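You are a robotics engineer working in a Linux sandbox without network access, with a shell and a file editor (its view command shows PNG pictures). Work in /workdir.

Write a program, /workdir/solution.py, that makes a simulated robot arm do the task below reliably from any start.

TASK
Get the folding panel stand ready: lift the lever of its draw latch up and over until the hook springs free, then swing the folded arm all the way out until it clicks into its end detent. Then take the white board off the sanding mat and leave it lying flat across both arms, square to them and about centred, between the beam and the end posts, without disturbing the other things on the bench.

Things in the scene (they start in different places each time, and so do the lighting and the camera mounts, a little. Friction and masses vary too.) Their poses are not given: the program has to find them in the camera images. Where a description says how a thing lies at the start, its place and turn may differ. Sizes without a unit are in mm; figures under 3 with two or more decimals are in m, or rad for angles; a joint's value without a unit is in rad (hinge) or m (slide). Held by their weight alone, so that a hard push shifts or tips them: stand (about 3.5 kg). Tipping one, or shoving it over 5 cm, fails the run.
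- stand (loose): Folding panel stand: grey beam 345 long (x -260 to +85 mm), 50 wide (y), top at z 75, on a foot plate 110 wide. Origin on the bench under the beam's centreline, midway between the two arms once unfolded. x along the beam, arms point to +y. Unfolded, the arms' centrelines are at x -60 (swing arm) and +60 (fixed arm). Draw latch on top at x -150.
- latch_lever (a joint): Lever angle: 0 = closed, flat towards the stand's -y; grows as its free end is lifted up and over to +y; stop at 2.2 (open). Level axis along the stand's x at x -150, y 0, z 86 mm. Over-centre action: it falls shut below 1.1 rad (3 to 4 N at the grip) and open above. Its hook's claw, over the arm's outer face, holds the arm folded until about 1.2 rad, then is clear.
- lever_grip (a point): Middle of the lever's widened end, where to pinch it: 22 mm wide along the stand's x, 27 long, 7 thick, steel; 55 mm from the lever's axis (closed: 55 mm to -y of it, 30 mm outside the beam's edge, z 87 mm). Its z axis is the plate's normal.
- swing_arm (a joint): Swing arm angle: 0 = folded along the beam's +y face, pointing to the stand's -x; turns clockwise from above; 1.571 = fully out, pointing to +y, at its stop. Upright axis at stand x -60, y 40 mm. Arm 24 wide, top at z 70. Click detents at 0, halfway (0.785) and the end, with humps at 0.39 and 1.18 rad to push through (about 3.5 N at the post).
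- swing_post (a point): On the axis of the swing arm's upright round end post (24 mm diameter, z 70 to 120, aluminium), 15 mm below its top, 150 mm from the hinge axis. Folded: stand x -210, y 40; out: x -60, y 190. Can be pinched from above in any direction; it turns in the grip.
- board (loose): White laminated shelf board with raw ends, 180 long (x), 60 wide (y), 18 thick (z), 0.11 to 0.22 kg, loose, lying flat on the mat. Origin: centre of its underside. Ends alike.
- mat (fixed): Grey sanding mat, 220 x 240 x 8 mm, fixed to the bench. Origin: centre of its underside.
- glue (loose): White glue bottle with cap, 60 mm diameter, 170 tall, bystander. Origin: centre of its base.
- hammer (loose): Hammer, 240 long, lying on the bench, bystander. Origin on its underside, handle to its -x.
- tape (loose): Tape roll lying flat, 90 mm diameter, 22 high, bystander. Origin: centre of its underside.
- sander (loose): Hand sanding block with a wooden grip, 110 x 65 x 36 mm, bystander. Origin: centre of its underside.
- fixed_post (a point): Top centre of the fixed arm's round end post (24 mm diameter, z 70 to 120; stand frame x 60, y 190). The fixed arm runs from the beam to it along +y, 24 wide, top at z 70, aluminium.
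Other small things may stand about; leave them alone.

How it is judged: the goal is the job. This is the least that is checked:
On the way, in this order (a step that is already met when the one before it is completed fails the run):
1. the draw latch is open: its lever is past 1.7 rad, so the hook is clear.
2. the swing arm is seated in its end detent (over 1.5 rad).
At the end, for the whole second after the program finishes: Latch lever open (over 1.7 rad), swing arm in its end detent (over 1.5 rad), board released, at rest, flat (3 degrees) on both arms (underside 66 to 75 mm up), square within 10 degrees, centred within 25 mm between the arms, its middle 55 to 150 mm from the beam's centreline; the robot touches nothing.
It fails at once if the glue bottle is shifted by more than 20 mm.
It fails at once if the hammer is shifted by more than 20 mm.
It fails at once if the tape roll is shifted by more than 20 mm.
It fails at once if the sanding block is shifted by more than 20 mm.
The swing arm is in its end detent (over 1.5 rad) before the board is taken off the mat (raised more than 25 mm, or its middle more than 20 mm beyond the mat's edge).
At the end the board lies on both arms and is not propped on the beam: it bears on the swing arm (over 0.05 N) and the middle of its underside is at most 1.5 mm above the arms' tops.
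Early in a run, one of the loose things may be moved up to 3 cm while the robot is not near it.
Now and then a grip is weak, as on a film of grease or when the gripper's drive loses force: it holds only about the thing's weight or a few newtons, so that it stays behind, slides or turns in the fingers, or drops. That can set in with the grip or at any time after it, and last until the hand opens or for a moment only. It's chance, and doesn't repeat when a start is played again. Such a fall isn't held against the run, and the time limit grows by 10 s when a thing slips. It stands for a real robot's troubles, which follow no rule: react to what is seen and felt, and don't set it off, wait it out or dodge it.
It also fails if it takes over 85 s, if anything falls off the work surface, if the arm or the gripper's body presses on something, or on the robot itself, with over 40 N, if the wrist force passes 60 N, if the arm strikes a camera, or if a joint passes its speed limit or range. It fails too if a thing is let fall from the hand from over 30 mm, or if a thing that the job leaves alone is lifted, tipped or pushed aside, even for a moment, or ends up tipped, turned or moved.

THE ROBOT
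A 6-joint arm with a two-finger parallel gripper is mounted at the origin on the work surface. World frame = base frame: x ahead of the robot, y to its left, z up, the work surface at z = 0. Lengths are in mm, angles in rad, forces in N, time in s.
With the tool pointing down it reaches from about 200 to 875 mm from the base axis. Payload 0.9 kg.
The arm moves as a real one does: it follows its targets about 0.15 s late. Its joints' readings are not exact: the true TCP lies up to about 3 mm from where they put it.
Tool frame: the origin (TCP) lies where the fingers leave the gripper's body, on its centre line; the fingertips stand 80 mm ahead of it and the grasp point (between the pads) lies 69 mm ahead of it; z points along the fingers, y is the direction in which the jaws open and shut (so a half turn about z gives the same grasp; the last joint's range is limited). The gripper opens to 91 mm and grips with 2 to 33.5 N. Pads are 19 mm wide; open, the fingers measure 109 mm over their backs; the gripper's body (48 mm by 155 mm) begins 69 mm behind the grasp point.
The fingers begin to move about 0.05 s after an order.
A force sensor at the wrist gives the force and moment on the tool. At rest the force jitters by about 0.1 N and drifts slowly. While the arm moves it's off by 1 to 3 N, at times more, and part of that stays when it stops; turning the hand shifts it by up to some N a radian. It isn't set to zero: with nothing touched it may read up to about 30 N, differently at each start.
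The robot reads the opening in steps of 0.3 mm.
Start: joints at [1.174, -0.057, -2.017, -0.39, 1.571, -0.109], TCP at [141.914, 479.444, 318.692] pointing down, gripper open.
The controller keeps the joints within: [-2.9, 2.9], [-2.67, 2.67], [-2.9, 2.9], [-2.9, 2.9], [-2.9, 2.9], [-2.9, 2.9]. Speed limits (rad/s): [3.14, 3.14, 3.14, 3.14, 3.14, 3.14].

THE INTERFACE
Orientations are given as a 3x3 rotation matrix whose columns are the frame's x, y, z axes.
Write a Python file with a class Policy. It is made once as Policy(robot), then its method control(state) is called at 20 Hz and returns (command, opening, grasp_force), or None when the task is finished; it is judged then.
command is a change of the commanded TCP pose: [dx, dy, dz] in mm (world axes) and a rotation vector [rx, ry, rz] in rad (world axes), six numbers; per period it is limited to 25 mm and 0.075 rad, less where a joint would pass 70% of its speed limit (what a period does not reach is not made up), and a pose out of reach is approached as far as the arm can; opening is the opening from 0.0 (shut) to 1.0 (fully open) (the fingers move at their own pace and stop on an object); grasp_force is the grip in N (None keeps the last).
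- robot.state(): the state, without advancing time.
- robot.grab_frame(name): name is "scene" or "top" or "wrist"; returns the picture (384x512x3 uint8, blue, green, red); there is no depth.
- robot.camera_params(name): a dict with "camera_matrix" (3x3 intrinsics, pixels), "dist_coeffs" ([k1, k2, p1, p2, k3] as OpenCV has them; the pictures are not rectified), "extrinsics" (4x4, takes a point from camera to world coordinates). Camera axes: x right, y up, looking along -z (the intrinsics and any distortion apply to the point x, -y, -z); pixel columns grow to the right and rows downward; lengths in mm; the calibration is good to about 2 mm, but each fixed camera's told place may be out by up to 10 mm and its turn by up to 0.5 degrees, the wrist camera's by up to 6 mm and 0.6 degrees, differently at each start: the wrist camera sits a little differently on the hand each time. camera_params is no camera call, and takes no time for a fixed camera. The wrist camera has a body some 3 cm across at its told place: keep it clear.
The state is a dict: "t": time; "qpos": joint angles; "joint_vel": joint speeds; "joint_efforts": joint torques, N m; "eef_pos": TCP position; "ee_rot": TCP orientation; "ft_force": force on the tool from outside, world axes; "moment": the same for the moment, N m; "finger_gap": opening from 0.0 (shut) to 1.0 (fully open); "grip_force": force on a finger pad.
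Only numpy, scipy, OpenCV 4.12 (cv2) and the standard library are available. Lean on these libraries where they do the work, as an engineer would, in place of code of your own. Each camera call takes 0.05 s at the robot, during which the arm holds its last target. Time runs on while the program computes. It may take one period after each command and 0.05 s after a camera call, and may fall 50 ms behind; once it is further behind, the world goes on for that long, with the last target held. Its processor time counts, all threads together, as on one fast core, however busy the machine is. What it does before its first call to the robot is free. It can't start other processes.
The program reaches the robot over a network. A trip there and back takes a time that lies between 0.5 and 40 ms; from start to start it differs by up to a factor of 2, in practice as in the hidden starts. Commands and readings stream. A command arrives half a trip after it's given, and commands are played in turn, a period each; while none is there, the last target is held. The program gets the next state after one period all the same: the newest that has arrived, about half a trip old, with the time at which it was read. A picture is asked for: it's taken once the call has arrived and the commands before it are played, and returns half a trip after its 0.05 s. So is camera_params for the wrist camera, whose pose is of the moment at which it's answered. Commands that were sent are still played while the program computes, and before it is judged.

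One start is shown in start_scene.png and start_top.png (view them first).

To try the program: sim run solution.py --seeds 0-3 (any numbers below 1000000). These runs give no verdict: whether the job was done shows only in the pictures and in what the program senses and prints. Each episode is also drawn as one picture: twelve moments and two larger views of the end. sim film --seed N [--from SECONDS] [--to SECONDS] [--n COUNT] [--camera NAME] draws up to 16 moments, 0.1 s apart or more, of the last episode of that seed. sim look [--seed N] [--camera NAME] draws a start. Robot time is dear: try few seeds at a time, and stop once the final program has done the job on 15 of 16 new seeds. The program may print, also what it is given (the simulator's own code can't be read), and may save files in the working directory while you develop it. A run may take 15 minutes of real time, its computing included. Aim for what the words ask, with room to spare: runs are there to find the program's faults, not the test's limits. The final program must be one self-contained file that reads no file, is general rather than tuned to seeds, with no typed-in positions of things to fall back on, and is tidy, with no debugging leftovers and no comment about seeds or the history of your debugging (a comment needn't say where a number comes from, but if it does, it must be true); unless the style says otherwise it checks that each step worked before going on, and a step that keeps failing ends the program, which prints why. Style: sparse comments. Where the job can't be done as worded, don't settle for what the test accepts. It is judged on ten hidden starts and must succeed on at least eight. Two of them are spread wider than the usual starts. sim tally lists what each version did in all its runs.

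```bash
cd /workdir; ls -la; sim --help; nproc; python3 -V
```

View /workdir/start_scene.png

View /workdir/start_top.png

```text
total 488
drwxr-xr-x  3 agent agent   4096 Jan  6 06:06 .
drwxr-xr-x 23 root  root    4096 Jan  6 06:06 ..
drwxr-xr-x  2 agent agent   4096 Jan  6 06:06 pics
-rw-r--r--  1 agent agent 253404 Jan  1  1970 start_scene.png
-rw-r--r--  1 agent agent 232876 Jan  1  1970 start_top.png
usage: sim [-h] {run,look,film,tally} ...

positional arguments:
  {run,look,film,tally}

options:
  -h, --help            show this help message and exit
4
Python 3.13.15
```

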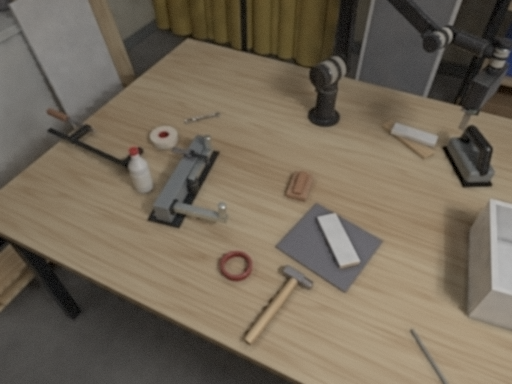

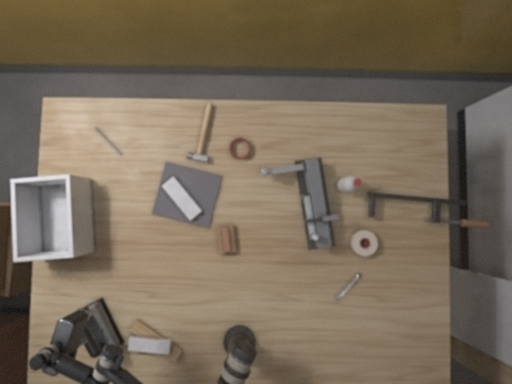

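```bash
cd /workdir; for c in run look film tally; do sim $c --help; done; ls pics; python3 -c "import cv2,scipy,numpy;print(cv2.__version__,scipy.__version__,numpy.__version__)"; sim tally
```

```text
usage: sim run [-h] [--seeds SEEDS] [--film] program

positional arguments:
  program

options:
  -h, --help     show this help message and exit
  --seeds SEEDS
  --film
usage: sim look [-h] [--seed SEED] [--camera CAMERA]

options:
  -h, --help       show this help message and exit
  --seed SEED
  --camera CAMERA
usage: sim film [-h] [--seed SEED] [--from START] [--to STOP] [--n N]
                [--camera CAMERA]

options:
  -h, --help       show this help message and exit
  --seed SEED
  --from START
  --to STOP
  --n N
  --camera CAMERA
usage: sim tally [-h] [program]

positional arguments:
  program

options:
  -h, --help  show this help message and exit
4.12.0 1.16.1 2.3.5
no runs yet
```

```bash
cd /workdir; for s in 0 1 2 3 4 5; do sim look --seed $s --camera top; done; sim look --seed 0 --camera wrist;  sim look --seed 0; ls -la pics
```

```text
picture: /workdir/pics/look_1.png
picture: /workdir/pics/look_2.png
picture: /workdir/pics/look_3.png
picture: /workdir/pics/look_4.png
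picture: /workdir/pics/look_5.png
picture: /workdir/pics/look_6.png
picture: /workdir/pics/look_7.png
picture: /workdir/pics/look_8.png
total 1872
drwxr-xr-x 2 agent agent   4096 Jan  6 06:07 .
drwxr-xr-x 3 agent agent   4096 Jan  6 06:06 ..
-rw-r--r-- 1 agent agent 234159 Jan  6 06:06 look_1.png
-rw-r--r-- 1 agent agent 233311 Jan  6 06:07 look_2.png
-rw-r--r-- 1 agent agent 235582 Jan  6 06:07 look_3.png
-rw-r--r-- 1 agent agent 235656 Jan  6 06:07 look_4.png
-rw-r--r-- 1 agent agent 234488 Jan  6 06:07 look_5.png
-rw-r--r-- 1 agent agent 233119 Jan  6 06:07 look_6.png
-rw-r--r-- 1 agent agent 234199 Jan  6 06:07 look_7.png
-rw-r--r-- 1 agent agent 252702 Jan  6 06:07 look_8.png
```

```bash
cd /workdir; python3 -c "
import cv2,numpy as np
I=[cv2.imread(f'pics/look_{i}.png') for i in range(1,9)]
print([i.shape for i in I])
cv2.imwrite('m.png',np.vstack([np.hstack(I[0:3]),np.hstack(I[3:6]),np.hstack(I[6:8]+[I[0]*0])]))"
```

View /workdir/m.png

```text
[(384, 512, 3), (384, 512, 3), (384, 512, 3), (384, 512, 3), (384, 512, 3), (384, 512, 3), (384, 512, 3), (384, 512, 3)]
```

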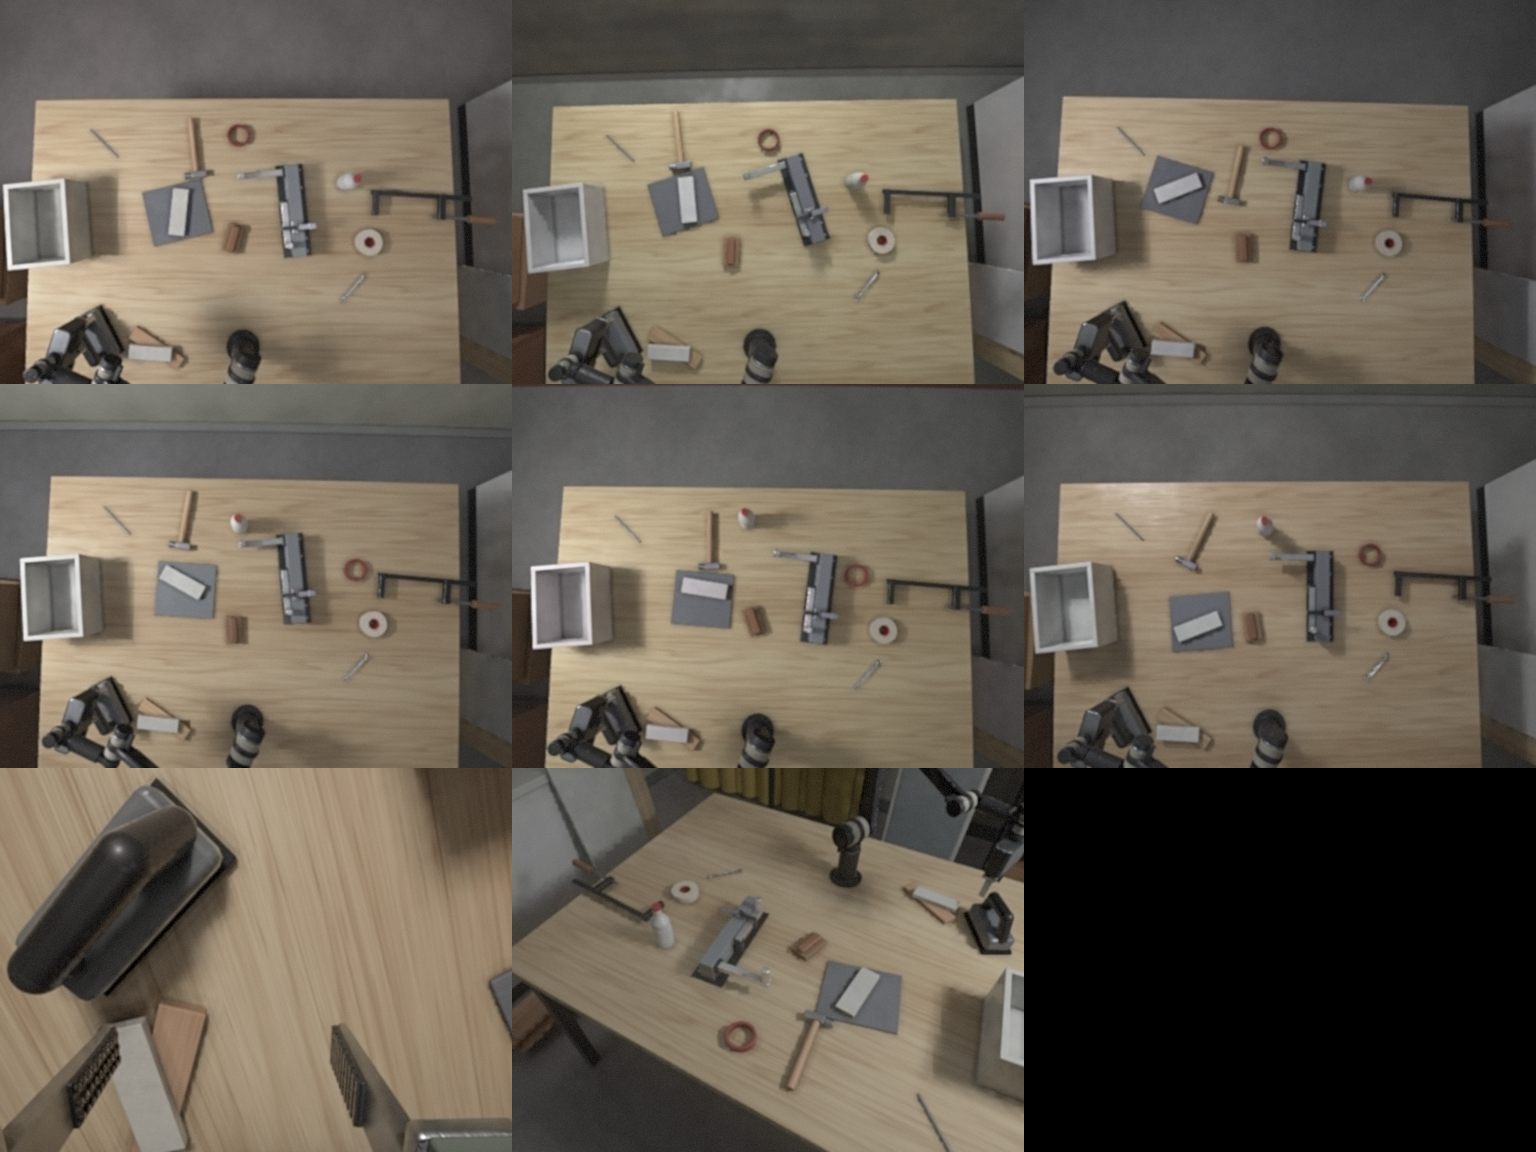

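```bash
mkdir -p /workdir/dev /workdir/d; cd /workdir; cat > dev/explore.py <<'E'
import numpy as np, cv2, pickle, time
from scipy.spatial.transform import Rotation as Ro
def down(yaw):
    c,s=np.cos(yaw),np.sin(yaw)
    return np.array([[c,s,0],[s,-c,0],[0,0,-1.]])
class Policy:
    def __init__(s,robot):
        s.r=robot; s.log=[]; s.fr=[]; s.g=s.run(); st=robot.state()
        s.p=np.array(st['eef_pos'],float); s.R=np.array(st['ee_rot'],float)
        print(st)
    def snap(s,n):
        im=s.r.grab_frame(n); cp=s.r.camera_params(n); s.fr.append((n,im,cp,s.r.state()))
    def move(s,p,R,T):
        p0,R0=s.p.copy(),s.R.copy(); rv=Ro.from_matrix(R@R0.T).as_rotvec(); n=int(T*20); a0=0
        for i in range(n):
            u=(i+1)/n; a=u*u*(3-2*u)
            yield np.r_[(np.array(p)-p0)*(a-a0),rv*(a-a0)]; a0=a
        s.p=np.array(p,float); s.R=R
        for i in range(10): yield np.zeros(6)
        print(s.st['t'],s.st['eef_pos'],s.st['qpos'],s.st['ft_force'])
    def run(s):
        for n in('top','scene','wrist'): s.snap(n); print(n,s.fr[-1][2])
        y0=np.arctan2(s.R[1,0],s.R[0,0]); print('yaw',y0)
        yaw=np.round(y0/np.pi)*np.pi
        for p,y in [((450,200,320),yaw),((450,-150,330),yaw),((400,-170,260),yaw),((400,-170,260),yaw+np.pi/2),((500,-100,280),yaw-np.pi/2*0)]:
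            yield from s.move(p,down(y),2.0); s.snap('wrist')
        s.snap('top'); s.snap('scene')
        pickle.dump((s.fr,s.log),open('d/explore.pkl','wb'))
    def control(s,st):
        s.st=st; s.log.append(st)
        try: return next(s.g),1.0,None
        except StopIteration: return None
E
sim run dev/explore.py --seeds 0; ls d pics
```

```text
seed 0: ran (14.71 s)
  peaks (forces smoothed over 0.04 s; joint_speed as a share of its limit): {'wrist_N': 0.58, 'joint_speed': 0.43}
  printed:
    {'t': 0.0, 'qpos': array([ 1.17390746, -0.05490623, -2.01739681, -0.38683316,  1.5736242 ,
           -0.10929963]), 'joint_vel': array([ 9.02972037e-04, -7.15480824e-04, -1.58878982e-03, -1.10424339e-05,
           -1.95628850e-03, -3.84588949e-05]), 'joint_efforts': array([ 0.04658263, -8.31192616, 10.41963024, -2.04224125, -0.0127061 ,
            0.02286383]), 'eef_pos': array([141.45236472, 479.49395844, 317.19400536]), 'ee_rot': array([[ 0.28363774,  0.95892101, -0.0044871 ],
           [ 0.95892084, -0.28365355, -0.00339007],
           [-0.0045236 , -0.00334122, -0.99998419]]), 'ft_force': array([  9.44213562,  18.36543975, -30.77599496]), 'moment': array([ 0.46531722, -0.57062425, -0.19619757]), 'grip_force': 0.0, 'finger_gap': 1.0002193463478835}
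    top {'camera_matrix': array([[310.17685965,   0.        , 252.08397338],
           [  0.        , 310.17685965, 189.15473115],
           [  0.        ,   0.        ,   1.        ]]), 'dist_coeffs': array([-0.023093,  0.      ,  0.      ,  0.      ,  0.      ]), 'extrinsics': array([[-1.01980245e-02,  9.97854262e-01, -6.46751265e-02,
             5.34250610e+02],
           [-9.99946329e-01, -1.00584386e-02,  2.48351042e-03,
            -3.39698370e+01],
           [ 1.82765067e-03,  6.46969822e-02,  9.97903282e-01,
             1.23538688e+03],
           [ 0.00000000e+00,  0.00000000e+00,  0.00000000e+00,
             1.00000000e+00]])}
    scene {'camera_matrix': array([[403.66803277,   0.        , 255.77367429],
           [  0.        , 403.66803277, 192.61834354],
           [  0.        ,   0.        ,   1.        ]]), 'dist_coeffs': array([-0.01388342,  0.        ,  0.        ,  0.        ,  0.        ]), 'extrinsics': array([[-4.82984442e-01, -6.62378857e-01,  5.72695624e-01,
             1.28649162e+03],
           [ 8.75565915e-01, -3.73179056e-01,  3.06792633e-01,
             3.54444516e+02],
           [ 1.05050591e-02,  6.49608837e-01,  7.60196029e-01,
             1.01817425e+03],
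           [ 0.00000000e+00,  0.00000000e+00,  0.00000000e+00,
             1.00000000e+00]])}
    wrist {'camera_matrix': array([[377.23517088,   0.        , 254.74086394],
           [  0.        , 377.23517088, 194.82170936],
           [  0.        ,   0.        ,   1.        ]]), 'dist_coeffs': array([-0.01701456,  0.        ,  0.        ,  0.        ,  0.        ]), 'extrinsics': array([[ 9.58754132e-01,  2.71153311e-01,  8.52431559e-02,
             1.77766773e+02],
           [-2.84215038e-01,  9.18257240e-01,  2.75727134e-01,
             5.49424566e+02],
           [-3.51081974e-03, -2.88581916e-01,  9.57448772e-01,
             3.85872836e+02],
           [ 0.00000000e+00,  0.00000000e+00,  0.00000000e+00,
             1.00000000e+00]])}
    yaw 1.2832077759245883
    2.7417 [450.04254212 200.84359845 321.44652453] [ 0.30918161 -0.07913699 -2.03160692 -0.38482319  1.56994194  0.30860103] [ 16.41428577  11.05641653 -31.13154797]
    5.3417 [ 450.73641159 -149.23494358  331.43561874] [-0.43563296 -0.13724664 -2.056782   -0.35406515  1.57373249 -0.43617693] [ 16.31326995  10.87680509 -30.85574279]
    7.9417 [ 400.52749063 -169.91823664  261.8536942 ] [-0.52700494 -0.15583943 -2.26801485 -0.54782283  1.57137942 -0.52671865] [ 16.62497652  11.15156738 -30.78592828]
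    10.5417 [ 400.36935451 -169.94812712  261.31454461] [-0.52882529 -0.15479085 -2.26600881 -0.54083927  1.57628752 -2.09961082] [  7.08479781  18.56834508 -30.77827523]
    13.15 [ 500.449539   -100.00441134  281.47056323] [-0.3037719   0.01294538 -2.05560313 -0.5030023   1.56913293 -0.30333691] [ 16.57998386  10.70831317 -30.73427603]
seed 0 drawn, picture: /workdir/pics/film_1_0.png
1 run
d:
explore.pkl

pics:
film_1_0.png
look_1.png
look_2.png
look_3.png
look_4.png
look_5.png
look_6.png
look_7.png
look_8.png
```

```bash
cd /workdir; python3 -c "
import cv2,numpy as np,pickle
np.set_printoptions(precision=3,suppress=True)
fr,log=pickle.load(open('d/explore.pkl','rb'))
I=[cv2.resize(f[1],None,fx=1.6,fy=1.6,interpolation=cv2.INTER_CUBIC) for f in fr[3:8]]+[cv2.resize(fr[8][1],None,fx=1.6,fy=1.6)]
cv2.imwrite('m.png',np.vstack([np.hstack(I[0:2]),np.hstack(I[2:4]),np.hstack(I[4:6])]))
for n,im,cp,st in fr:
  if n=='wrist':
    T=np.eye(4);T[:3,:3]=st['ee_rot'];T[:3,3]=st['eef_pos'];print(np.linalg.inv(T)@cp['extrinsics'])
"
```

View /workdir/m.png

View /workdir/pics/film_1_0.png

```text
[[ -0.001   0.959   0.284  77.048]
 [  1.      0.      0.     14.76 ]
 [  0.      0.284  -0.959 -69.074]
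 [  0.      0.      0.      1.   ]]
[[ -0.001   0.959   0.284  77.064]
 [  1.      0.001   0.     14.772]
 [  0.      0.284  -0.959 -69.092]
 [  0.      0.      0.      1.   ]]
[[ -0.001   0.959   0.284  77.041]
 [  1.      0.001   0.     14.792]
 [  0.      0.284  -0.959 -69.106]
 [  0.      0.      0.      1.   ]]
[[ -0.001   0.959   0.284  77.042]
 [  1.      0.      0.     14.763]
 [  0.      0.284  -0.959 -69.071]
 [  0.      0.      0.      1.   ]]
[[ -0.001   0.959   0.284  77.048]
 [  1.      0.001   0.     14.773]
 [  0.      0.284  -0.959 -69.091]
 [  0.      0.      0.      1.   ]]
[[ -0.001   0.959   0.284  77.055]
 [  1.      0.      0.     14.777]
 [  0.      0.284  -0.959 -69.076]
 [  0.      0.      0.      1.   ]]
```

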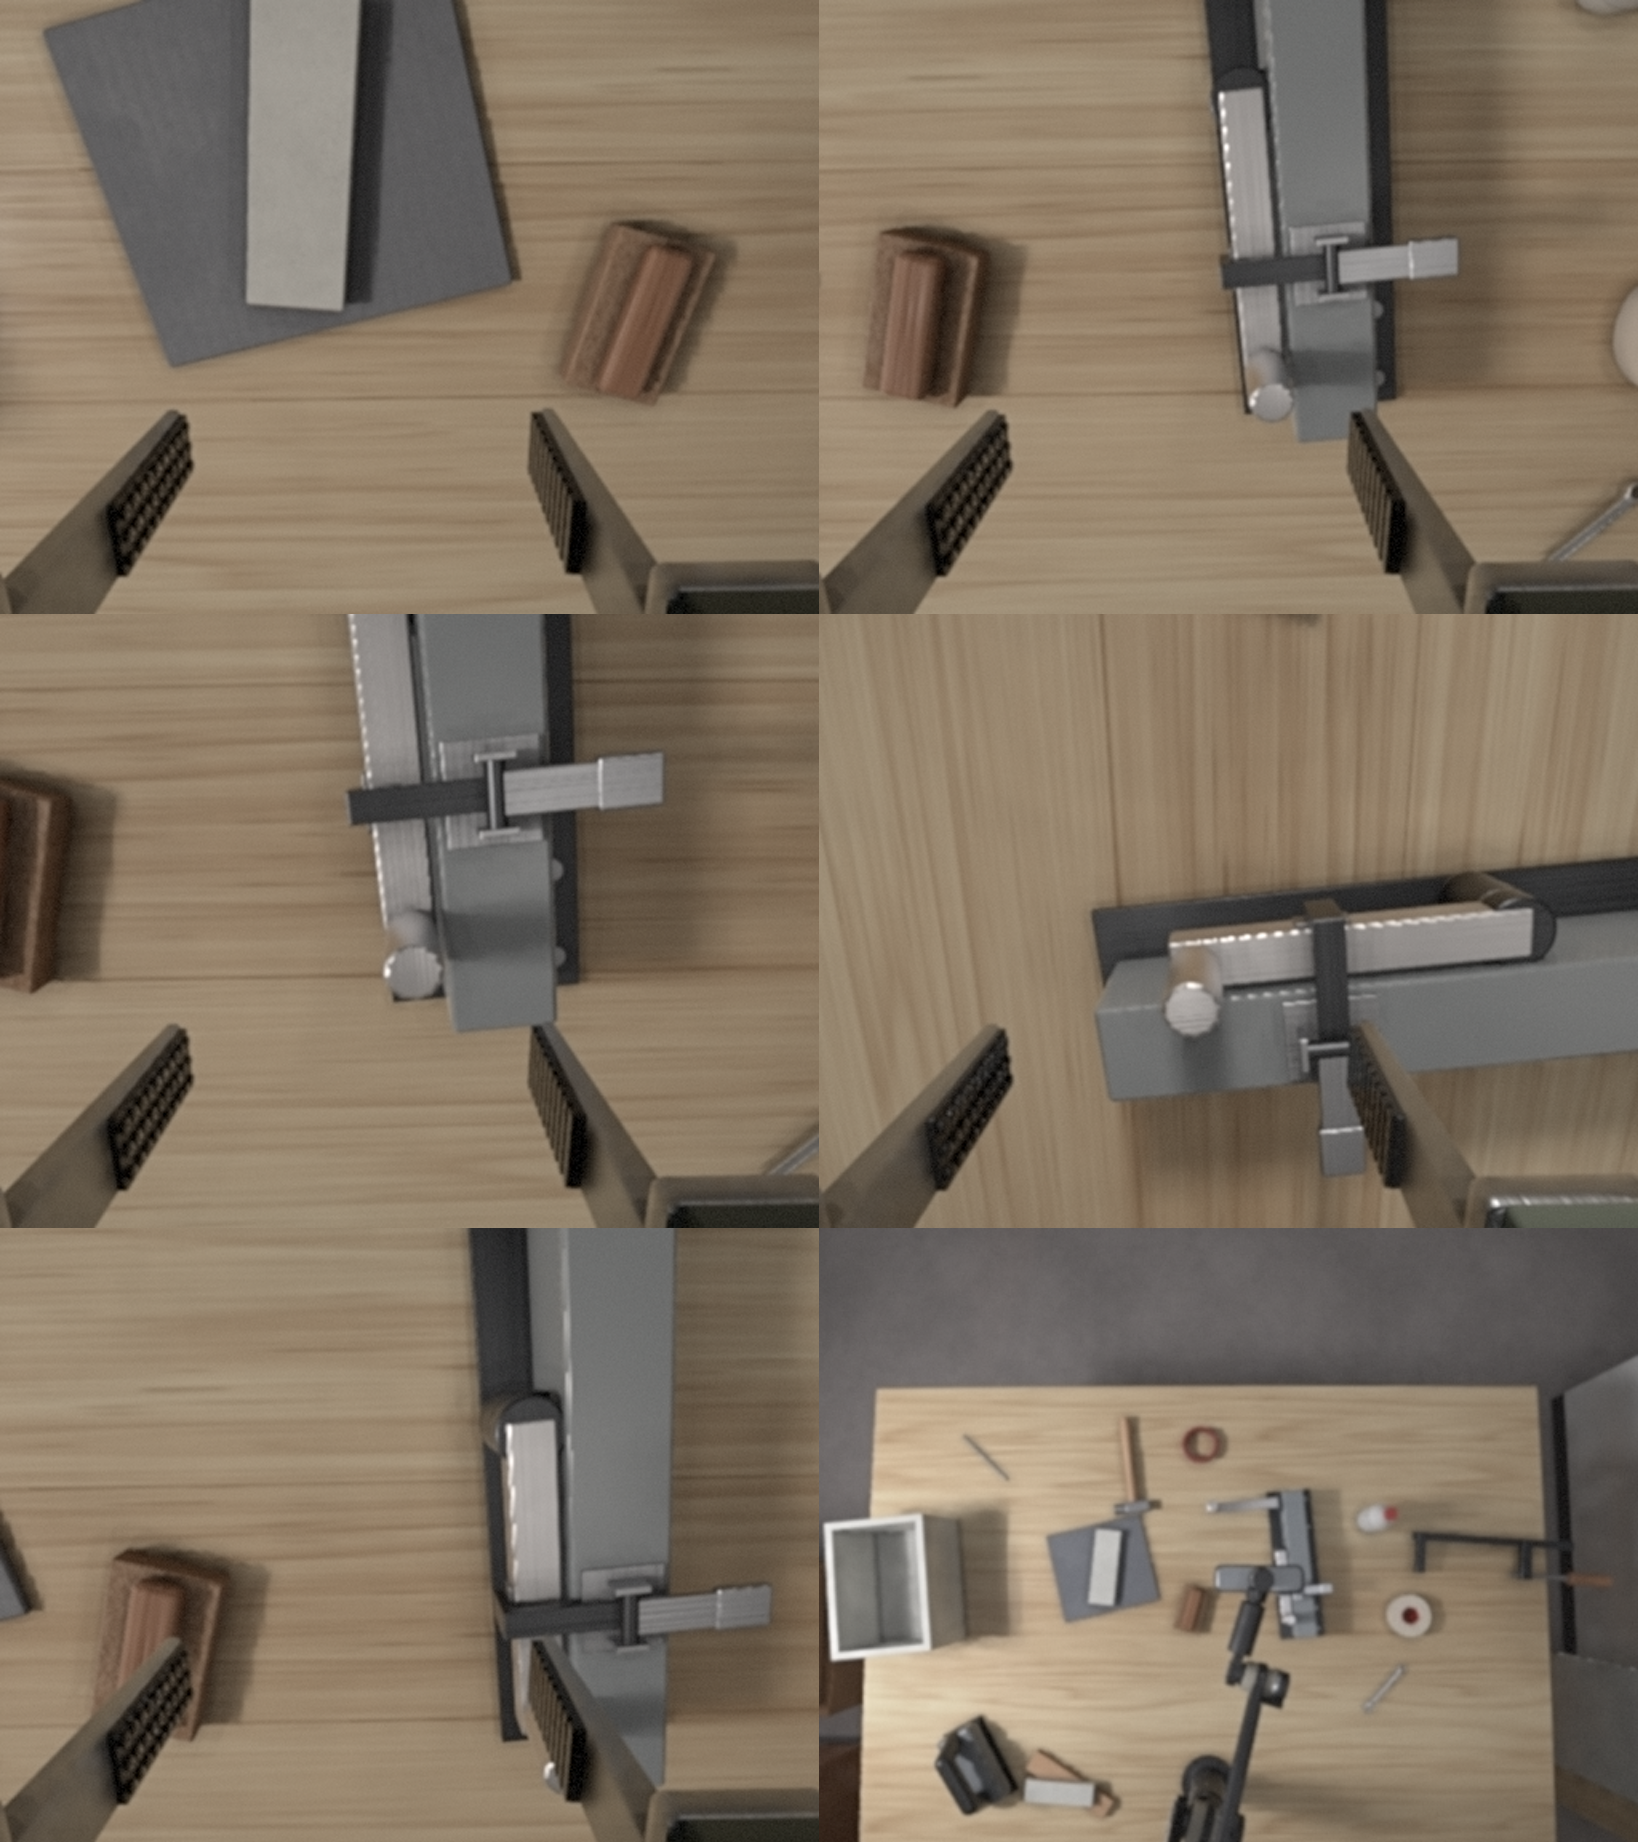

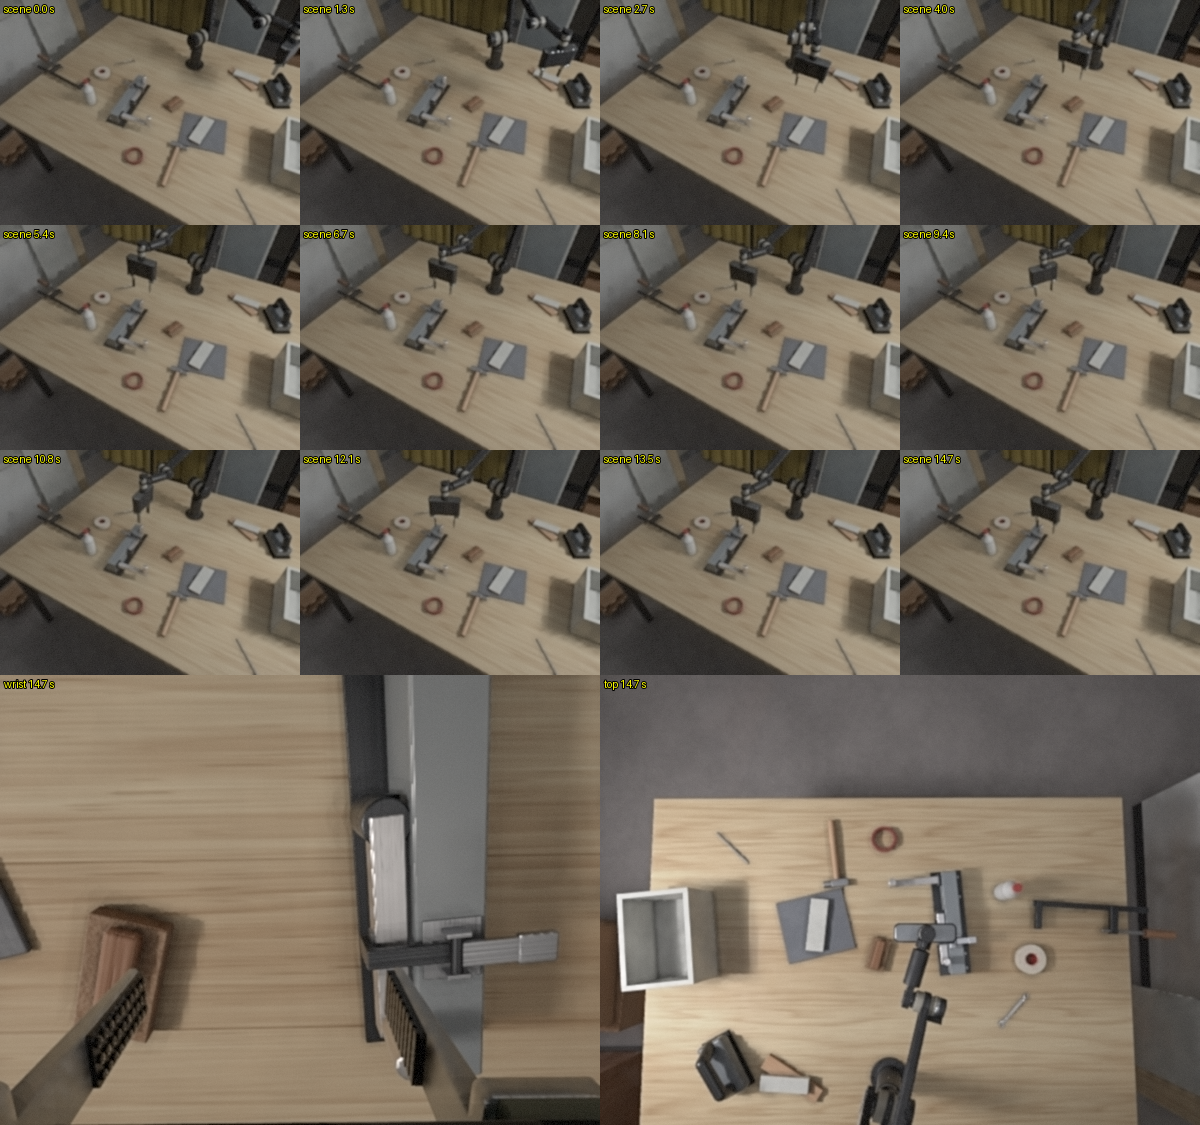

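```bash
cd /workdir; cat > dev/rect.py <<'E'
import cv2,numpy as np,pickle
from scipy.optimize import least_squares
from scipy.spatial.transform import Rotation as Ro
np.set_printoptions(precision=3,suppress=True)
fr,log=pickle.load(open('d/explore.pkl','rb'))
def proj(P,cp,d=np.zeros(6)):
    D=np.eye(4);D[:3,:3]=Ro.from_rotvec(d[3:]).as_matrix();D[:3,3]=d[:3]
    E=cp['extrinsics']@D;c=(P-E[:3,3])@E[:3,:3];x=c[...,0]/-c[...,2];y=c[...,1]/c[...,2];k=1+cp['dist_coeffs'][0]*(x*x+y*y);K=cp['camera_matrix']
    return np.stack([K[0,0]*x*k+K[0,2],K[1,1]*y*k+K[1,2]],-1)
def W(P,s): return np.asarray(P,float)@Ro.from_euler('z',s[2]).as_matrix().T+[s[0],s[1],0]
obs=[(4,(-210,40,120),(1271-819,401)),(5,(-210,40,120),(413,971-614)),(6,(-210,40,120),(1192-819,1011-614)),
(4,(-150,-55,90.5),(1434-819,258)),(5,(-150,-55,90.5),(632,780-614)),(6,(-150,-55,90.5),(1342-819,1151-614)),(7,(-150,-55,90.5),(744,1605-1228)),
(5,(-260,25,75),(455,1032-614)),(5,(-260,-25,75),(556,1027-614)),(6,(-260,25,75),(1097-819,1012-614)),(6,(-260,-25,75),(1110-819,1101-614))]
def res(v): return np.r_[np.concatenate([proj(W(P,v),fr[i][2],v[3:])-((np.array(u)+.5)/1.6-.5) for i,P,u in obs]),v[3:6]/4,v[6:]/.006]
r=least_squares(res,np.r_[560,-180,0,np.zeros(6)]);print(r.x,r.fun);v=r.x
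out=[]
for i,z in[(5,75),(5,8),(5,90),(6,70),(7,70)]:
    X,Y=np.meshgrid(np.arange(-280,40,1/4),np.arange(80,-80,-1/4));uv=proj(W(np.stack([X,Y,X*0+z],-1),v),fr[i][2],v[3:]).astype('f4')
    o=cv2.remap(fr[i][1],uv,None,cv2.INTER_CUBIC)
    for x in range(-280,40,20):
        cv2.line(o,((x+280)*4,0),((x+280)*4,12),(0,255,255));cv2.putText(o,str(x),((x+280)*4,25),0,.4,(0,255,255))
        for y in range(-80,80,20): cv2.circle(o,((x+280)*4,(80-y)*4),1,(0,0,255),-1)
    out.append(o)
cv2.imwrite('m.png',np.vstack([out[0],out[2],out[3]]));cv2.imwrite('m2.png',np.vstack([out[1],out[4]]))
E
python3 dev/rect.py
```

View /workdir/m.png

View /workdir/m2.png

```text
[ 613.473 -205.082    0.098   -1.068    2.898    6.939   -0.      -0.
   -0.006] [ 0.083  0.002 -0.253  0.2   -0.286 -0.681  0.678 -0.221  0.315  0.894
  0.57   1.429 -0.908  0.94  -1.015  0.515  1.249 -2.823 -1.357 -1.303
  1.062  0.893 -0.267  0.724  1.735 -0.076 -0.068 -1.068]
```

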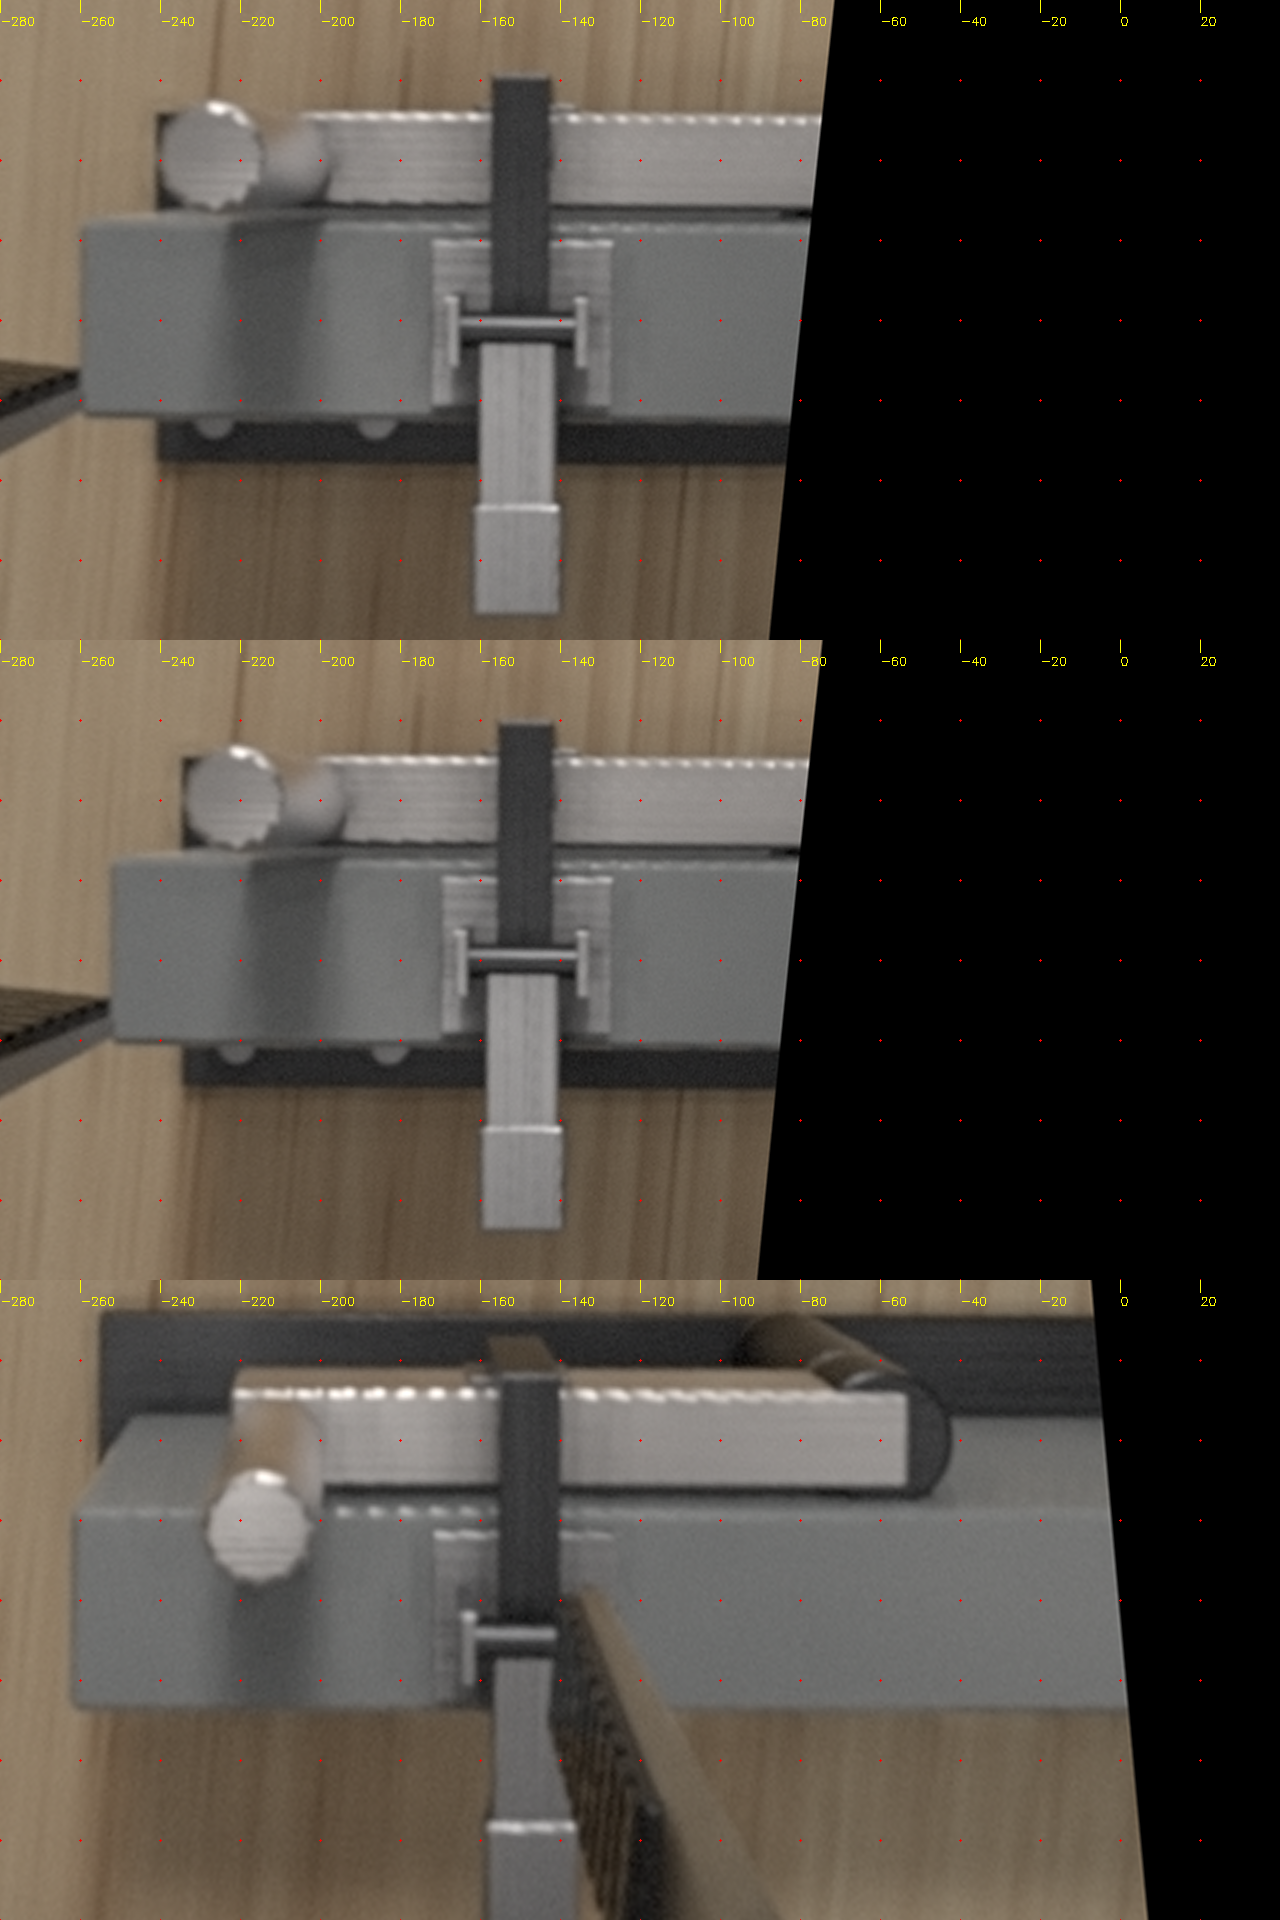

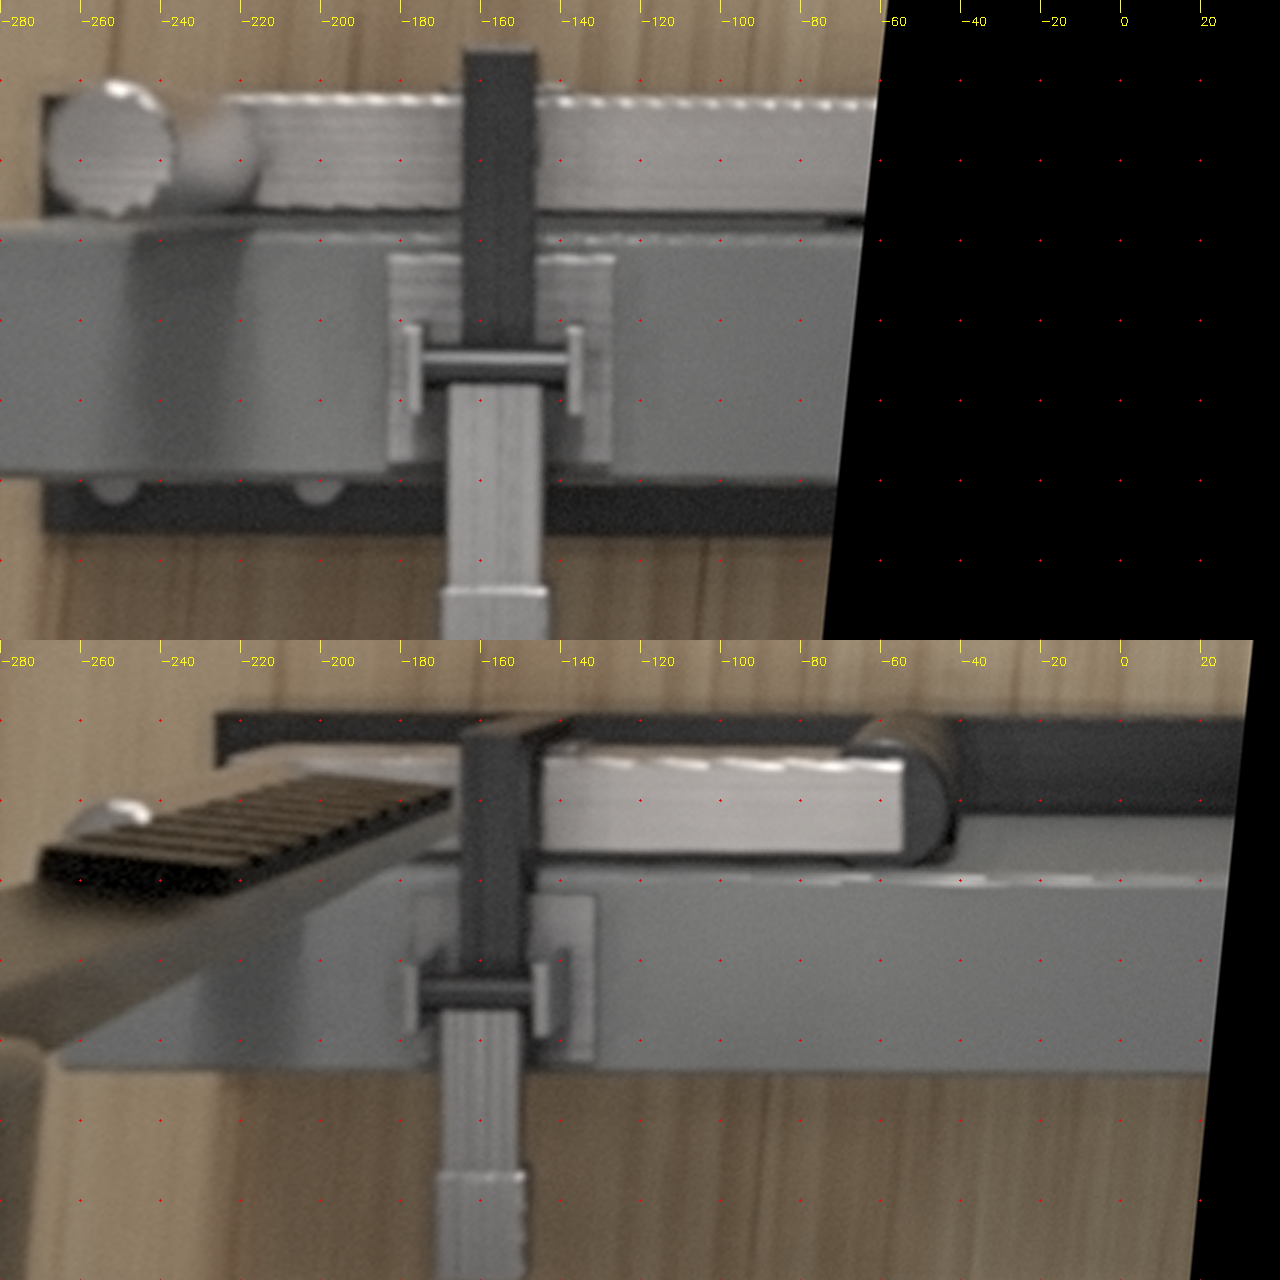

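```bash
cd /workdir; python3 -c "
import numpy as np,pickle
from scipy.spatial.transform import Rotation as Ro
np.set_printoptions(precision=2,suppress=True,linewidth=200)
fr,log=pickle.load(open('d/explore.pkl','rb'))
for s in log[30:58]+log[80:102]+log[135:152]+log[185:202]: print(round(s['t'],2),s['eef_pos'],Ro.from_matrix(s['ee_rot']@np.diag([1,-1,-1])).as_rotvec()*57.3,s['ee_rot'].T@s['ft_force'],s['ee_rot'].T@s['moment'],np.abs(s['joint_vel']).max().round(3))
"; python3 -c "import matplotlib; print('mpl')"
```

```text
1.74 [370.64 270.99 320.35] [-0.47 -0.24 18.85] [19.82 -8.35 30.63] [-0.01  0.57  0.16] 0.568
1.79 [380.49 261.95 320.44] [-0.46 -0.24 16.47] [17.53 -9.43 31.48] [0.01 0.54 0.15] 0.539
1.84 [389.96 253.21 320.56] [-0.47 -0.25 14.2 ] [19.03 -8.68 31.15] [0.02 0.52 0.14] 0.504
1.89 [398.9  244.96 320.66] [-0.47 -0.25 12.04] [19.8  -8.93 30.43] [0.04 0.54 0.13] 0.472
1.94 [407.27 237.23 320.74] [-0.48 -0.26 10.03] [19.64 -9.   31.19] [0.04 0.52 0.14] 0.43
1.99 [415.06 230.02 320.81] [-0.49 -0.26  8.15] [ 18.13 -10.23  30.57] [0.04 0.52 0.14] 0.391
2.04 [422.17 223.4  320.87] [-0.49 -0.26  6.43] [ 18.79 -10.29  31.11] [0.05 0.5  0.14] 0.348
2.09 [428.56 217.48 320.92] [-0.5  -0.27  4.89] [ 17.3  -10.53  30.88] [0.06 0.5  0.12] 0.308
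2.14 [434.19 212.33 320.98] [-0.5  -0.27  3.57] [ 16.1  -11.43  30.67] [0.08 0.51 0.11] 0.259
2.19 [439.03 208.17 321.09] [-0.45 -0.28  2.45] [ 16.26 -10.69  30.88] [0.08 0.48 0.13] 0.209
2.24 [442.95 204.93 321.18] [-0.4  -0.27  1.56] [ 16.91 -10.08  30.6 ] [0.09 0.46 0.1 ] 0.158
2.29 [445.91 202.56 321.32] [-0.36 -0.28  0.9 ] [ 17.05 -11.23  30.43] [0.07 0.48 0.09] 0.11
2.34 [447.86 201.07 321.35] [-0.33 -0.27  0.47] [ 16.8  -11.21  30.97] [0.06 0.49 0.12] 0.064
2.39 [449.01 200.29 321.38] [-0.3  -0.27  0.22] [ 16.11 -10.59  31.33] [0.08 0.46 0.11] 0.033
2.44 [449.64 199.99 321.39] [-0.27 -0.26  0.1 ] [ 16.17 -11.24  31.23] [0.1  0.45 0.11] 0.016
2.49 [449.96 199.88 321.41] [-0.25 -0.26  0.03] [ 15.99 -10.92  31.16] [0.09 0.47 0.12] 0.009
2.54 [450.09 199.99 321.43] [-0.21 -0.25  0.01] [ 15.81 -10.84  30.94] [0.09 0.46 0.13] 0.025
2.59 [450.09 200.27 321.44] [-0.11 -0.22  0.  ] [ 16.04 -10.81  30.92] [0.09 0.47 0.13] 0.049
2.64 [450.04 200.67 321.43] [ 0.06 -0.17  0.  ] [ 16.42 -10.73  31.07] [0.08 0.47 0.11] 0.067
2.69 [450.05 200.71 321.42] [-0.   -0.19  0.02] [ 16.3  -10.82  31.01] [0.09 0.46 0.11] 0.012
2.74 [450.04 200.84 321.45] [ 0.01 -0.19  0.03] [ 16.32 -11.04  31.19] [0.11 0.44 0.14] 0.02
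2.89 [450.13 200.65 321.49] [-0.09 -0.22  0.04] [ 16.3  -10.59  30.87] [0.09 0.47 0.12] 0.007
2.94 [450.19 200.54 321.46] [-0.11 -0.23  0.03] [ 16.59 -11.03  30.96] [0.1  0.47 0.12] 0.006
2.99 [450.27 200.38 321.49] [-0.12 -0.24  0.04] [ 16.29 -10.67  30.9 ] [0.11 0.47 0.12] 0.028
3.04 [450.43 199.9  321.51] [-0.12 -0.24  0.12] [ 15.94 -11.88  30.79] [0.15 0.44 0.12] 0.077
3.09 [450.91 197.98 321.98] [-0.12 -0.3   0.13] [ 16.64 -12.25  30.61] [0.13 0.46 0.12] 0.097
3.14 [451.17 194.95 322.3 ] [-0.12 -0.34  0.12] [ 16.26 -11.14  30.8 ] [0.11 0.47 0.12] 0.137
3.19 [451.22 190.87 322.37] [-0.12 -0.35  0.11] [ 16.11 -10.69  30.38] [0.13 0.46 0.13] 0.18
4.34 [449.59 -61.03 328.52] [-0.55 -0.17 -0.18] [ 15.51 -10.28  31.68] [0.12 0.45 0.11] 0.496
4.39 [449.49 -72.21 328.87] [-0.53 -0.17 -0.19] [ 15.16 -12.31  31.03] [0.1  0.48 0.13] 0.471
4.44 [449.34 -83.07 329.17] [-0.55 -0.15 -0.18] [ 16.21 -10.64  30.86] [0.08 0.48 0.13] 0.452
4.49 [449.22 -93.29 329.45] [-0.54 -0.13 -0.16] [ 16.54 -11.99  31.19] [0.1  0.44 0.12] 0.423
4.54 [ 449.1 -102.9  329.7] [-0.54 -0.11 -0.14] [ 17.19 -12.22  31.46] [0.12 0.46 0.12] 0.39
4.59 [ 448.97 -111.75  329.89] [-0.53 -0.08 -0.13] [ 16.85 -10.89  31.71] [0.08 0.46 0.1 ] 0.35
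4.64 [ 448.84 -119.91  330.1 ] [-0.52 -0.07 -0.14] [ 17.28 -11.12  31.07] [0.1  0.47 0.13] 0.315
4.69 [ 448.75 -127.19  330.26] [-0.5  -0.05 -0.15] [15.64 -9.67 30.39] [0.1  0.47 0.13] 0.273
4.74 [ 448.89 -133.37  330.5 ] [-0.43 -0.08 -0.14] [ 16.53 -10.09  30.49] [0.1  0.47 0.14] 0.234
4.79 [ 449.12 -138.6   330.8 ] [-0.38 -0.12 -0.14] [ 15.95 -10.6   31.21] [0.11 0.45 0.1 ] 0.19
4.84 [ 449.35 -142.79  330.99] [-0.35 -0.14 -0.12] [ 16.2  -10.48  30.86] [0.09 0.46 0.11] 0.149
4.89 [ 449.55 -145.9   331.16] [-0.32 -0.17 -0.1 ] [ 16.4  -10.6   30.54] [0.08 0.47 0.12] 0.105
4.94 [ 449.76 -147.93  331.24] [-0.29 -0.18 -0.08] [ 16.65 -11.03  30.55] [0.08 0.45 0.12] 0.066
4.99 [ 449.92 -149.03  331.33] [-0.27 -0.2  -0.06] [ 16.56 -10.86  30.91] [0.09 0.46 0.09] 0.039
5.04 [ 450.05 -149.57  331.34] [-0.25 -0.21 -0.04] [ 16.07 -10.79  31.07] [0.1  0.46 0.13] 0.02
5.09 [ 450.17 -149.81  331.38] [-0.23 -0.22 -0.02] [ 16.09 -11.04  31.1 ] [0.09 0.46 0.12] 0.01
5.14 [ 450.26 -149.85  331.39] [-0.21 -0.23  0.  ] [ 15.83 -10.84  31.31] [0.09 0.47 0.1 ] 0.012
5.19 [ 450.41 -149.77  331.41] [-0.17 -0.26  0.01] [ 15.91 -10.47  30.93] [0.1  0.46 0.12] 0.027
5.24 [ 450.54 -149.58  331.43] [-0.08 -0.3   0.02] [ 16.2  -10.5   30.72] [0.09 0.44 0.1 ] 0.04
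5.29 [ 450.68 -149.31  331.43] [ 0.03 -0.35  0.02] [ 16.25 -10.52  31.01] [0.1  0.46 0.11] 0.046
5.34 [ 450.74 -149.23  331.44] [ 0.02 -0.35  0.03] [ 16.13 -10.86  30.96] [0.09 0.47 0.12] 0.022
5.49 [ 450.68 -149.41  331.46] [-0.07 -0.31  0.04] [ 16.16 -10.75  30.78] [0.08 0.46 0.11] 0.013
7.19 [ 406.12 -167.88  269.49] [-0.2  -0.25 -0.03] [ 16.27 -11.32  30.21] [0.12 0.47 0.1 ] 0.099
7.24 [ 404.93 -168.41  267.92] [-0.21 -0.26 -0.03] [ 16.54 -11.42  31.43] [0.11 0.48 0.13] 0.092
7.29 [ 403.84 -168.9   266.48] [-0.21 -0.26 -0.05] [ 16.03 -10.85  31.15] [0.1  0.45 0.11] 0.082
7.34 [ 402.86 -169.41  265.26] [-0.21 -0.27 -0.07] [ 16.9  -10.56  30.83] [0.09 0.46 0.13] 0.071
7.39 [ 402.03 -169.83  264.23] [-0.21 -0.28 -0.08] [ 16.1  -11.13  30.1 ] [0.12 0.47 0.12] 0.059
7.44 [ 401.3  -170.31  263.38] [-0.21 -0.28 -0.12] [ 16.03 -11.34  31.15] [0.1  0.48 0.11] 0.045
7.49 [ 400.67 -170.76  262.75] [-0.3  -0.23 -0.13] [ 16.3  -11.19  30.43] [0.11 0.47 0.12] 0.066
7.54 [ 400.24 -171.08  262.36] [-0.42 -0.17 -0.12] [ 16.59 -11.5   30.89] [0.12 0.47 0.12] 0.041
7.59 [ 400.09 -171.06  262.12] [-0.43 -0.16 -0.1 ] [ 16.53 -11.24  30.9 ] [0.11 0.47 0.11] 0.031
7.64 [ 400.23 -170.72  262.  ] [-0.31 -0.24 -0.09] [ 16.33 -11.06  30.99] [0.12 0.48 0.12] 0.065
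7.69 [ 400.45 -170.23  261.94] [-0.12 -0.36 -0.08] [ 15.99 -11.25  30.68] [0.12 0.46 0.12] 0.082
7.74 [ 400.52 -170.07  261.92] [-0.12 -0.36 -0.05] [ 16.32 -11.19  30.92] [0.11 0.47 0.11] 0.007
7.79 [ 400.57 -169.92  261.91] [-0.11 -0.37 -0.03] [ 16.47 -11.23  31.  ] [0.1  0.47 0.11] 0.016
7.84 [ 400.57 -169.87  261.87] [-0.13 -0.36 -0.02] [ 16.5  -11.17  30.9 ] [0.13 0.48 0.12] 0.007
7.89 [ 400.57 -169.91  261.89] [-0.15 -0.35 -0.02] [ 16.56 -11.24  30.83] [0.1  0.46 0.15] 0.008
7.94 [ 400.53 -169.92  261.85] [-0.16 -0.34 -0.02] [ 16.44 -11.24  30.85] [0.12 0.47 0.11] 0.005
8.09 [ 400.49 -169.98  261.79] [-0.18 -0.31 -0.01] [ 16.46 -11.27  30.84] [0.1  0.46 0.14] 0.004
9.79 [ 400.26 -169.37  260.83] [ 0.02 -0.31 79.72] [19.79  4.44 30.77] [-0.44  0.59  0.2 ] 0.769
9.84 [ 400.23 -169.38  260.8 ] [ 0.03 -0.31 81.81] [19.74  5.32 30.36] [-0.47  0.58  0.18] 0.698
9.89 [ 400.2  -169.35  260.72] [ 0.05 -0.31 83.69] [19.04  4.85 31.06] [-0.46  0.57  0.17] 0.619
9.94 [ 400.16 -169.32  260.66] [ 0.06 -0.31 85.34] [19.39  5.61 31.27] [-0.51  0.59  0.21] 0.535
9.99 [ 400.14 -169.31  260.64] [ 0.07 -0.31 86.74] [19.48  5.53 31.43] [-0.47  0.57  0.18] 0.446
10.04 [ 400.14 -169.3   260.62] [ 0.07 -0.31 87.88] [19.23  6.23 31.27] [-0.5   0.56  0.18] 0.349
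10.09 [ 400.1  -169.28  260.57] [ 0.09 -0.31 88.73] [18.76  6.88 30.83] [-0.5   0.58  0.18] 0.249
10.14 [ 400.07 -169.27  260.5 ] [ 0.11 -0.31 89.3 ] [19.04  6.98 31.24] [-0.53  0.56  0.2 ] 0.156
10.19 [ 399.99 -169.31  260.45] [ 0.13 -0.31 89.64] [18.96  6.8  30.79] [-0.51  0.56  0.17] 0.09
10.24 [ 400.01 -169.38  260.51] [ 0.14 -0.31 89.83] [18.71  6.55 30.81] [-0.51  0.56  0.19] 0.052
10.29 [ 400.08 -169.52  260.68] [ 0.12 -0.32 89.93] [18.16  6.94 30.87] [-0.52  0.56  0.18] 0.028
10.34 [ 400.17 -169.64  260.84] [ 0.11 -0.32 89.98] [18.23  6.9  31.04] [-0.51  0.54  0.19] 0.014
10.39 [ 400.24 -169.74  260.99] [ 0.1  -0.33 90.  ] [18.44  6.91 31.04] [-0.52  0.56  0.18] 0.008
10.44 [ 400.29 -169.83  261.13] [ 0.08 -0.34 90.  ] [18.65  6.8  30.85] [-0.51  0.56  0.17] 0.006
10.49 [ 400.33 -169.91  261.23] [ 0.07 -0.34 90.  ] [18.33  6.91 30.98] [-0.52  0.57  0.17] 0.004
10.54 [ 400.37 -169.95  261.31] [ 0.06 -0.34 90.01] [18.43  6.99 30.88] [-0.51  0.54  0.19] 0.004
10.7 [ 400.41 -170.02  261.39] [ 0.06 -0.35 90.  ] [18.44  7.   30.84] [-0.52  0.54  0.2 ] 0.002
Traceback (most recent call last):
  File "<string>", line 1, in <module>
    import matplotlib; print('mpl')
    ^^^^^^^^^^^^^^^^^
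ModuleNotFoundError: No module named 'matplotlib'
```

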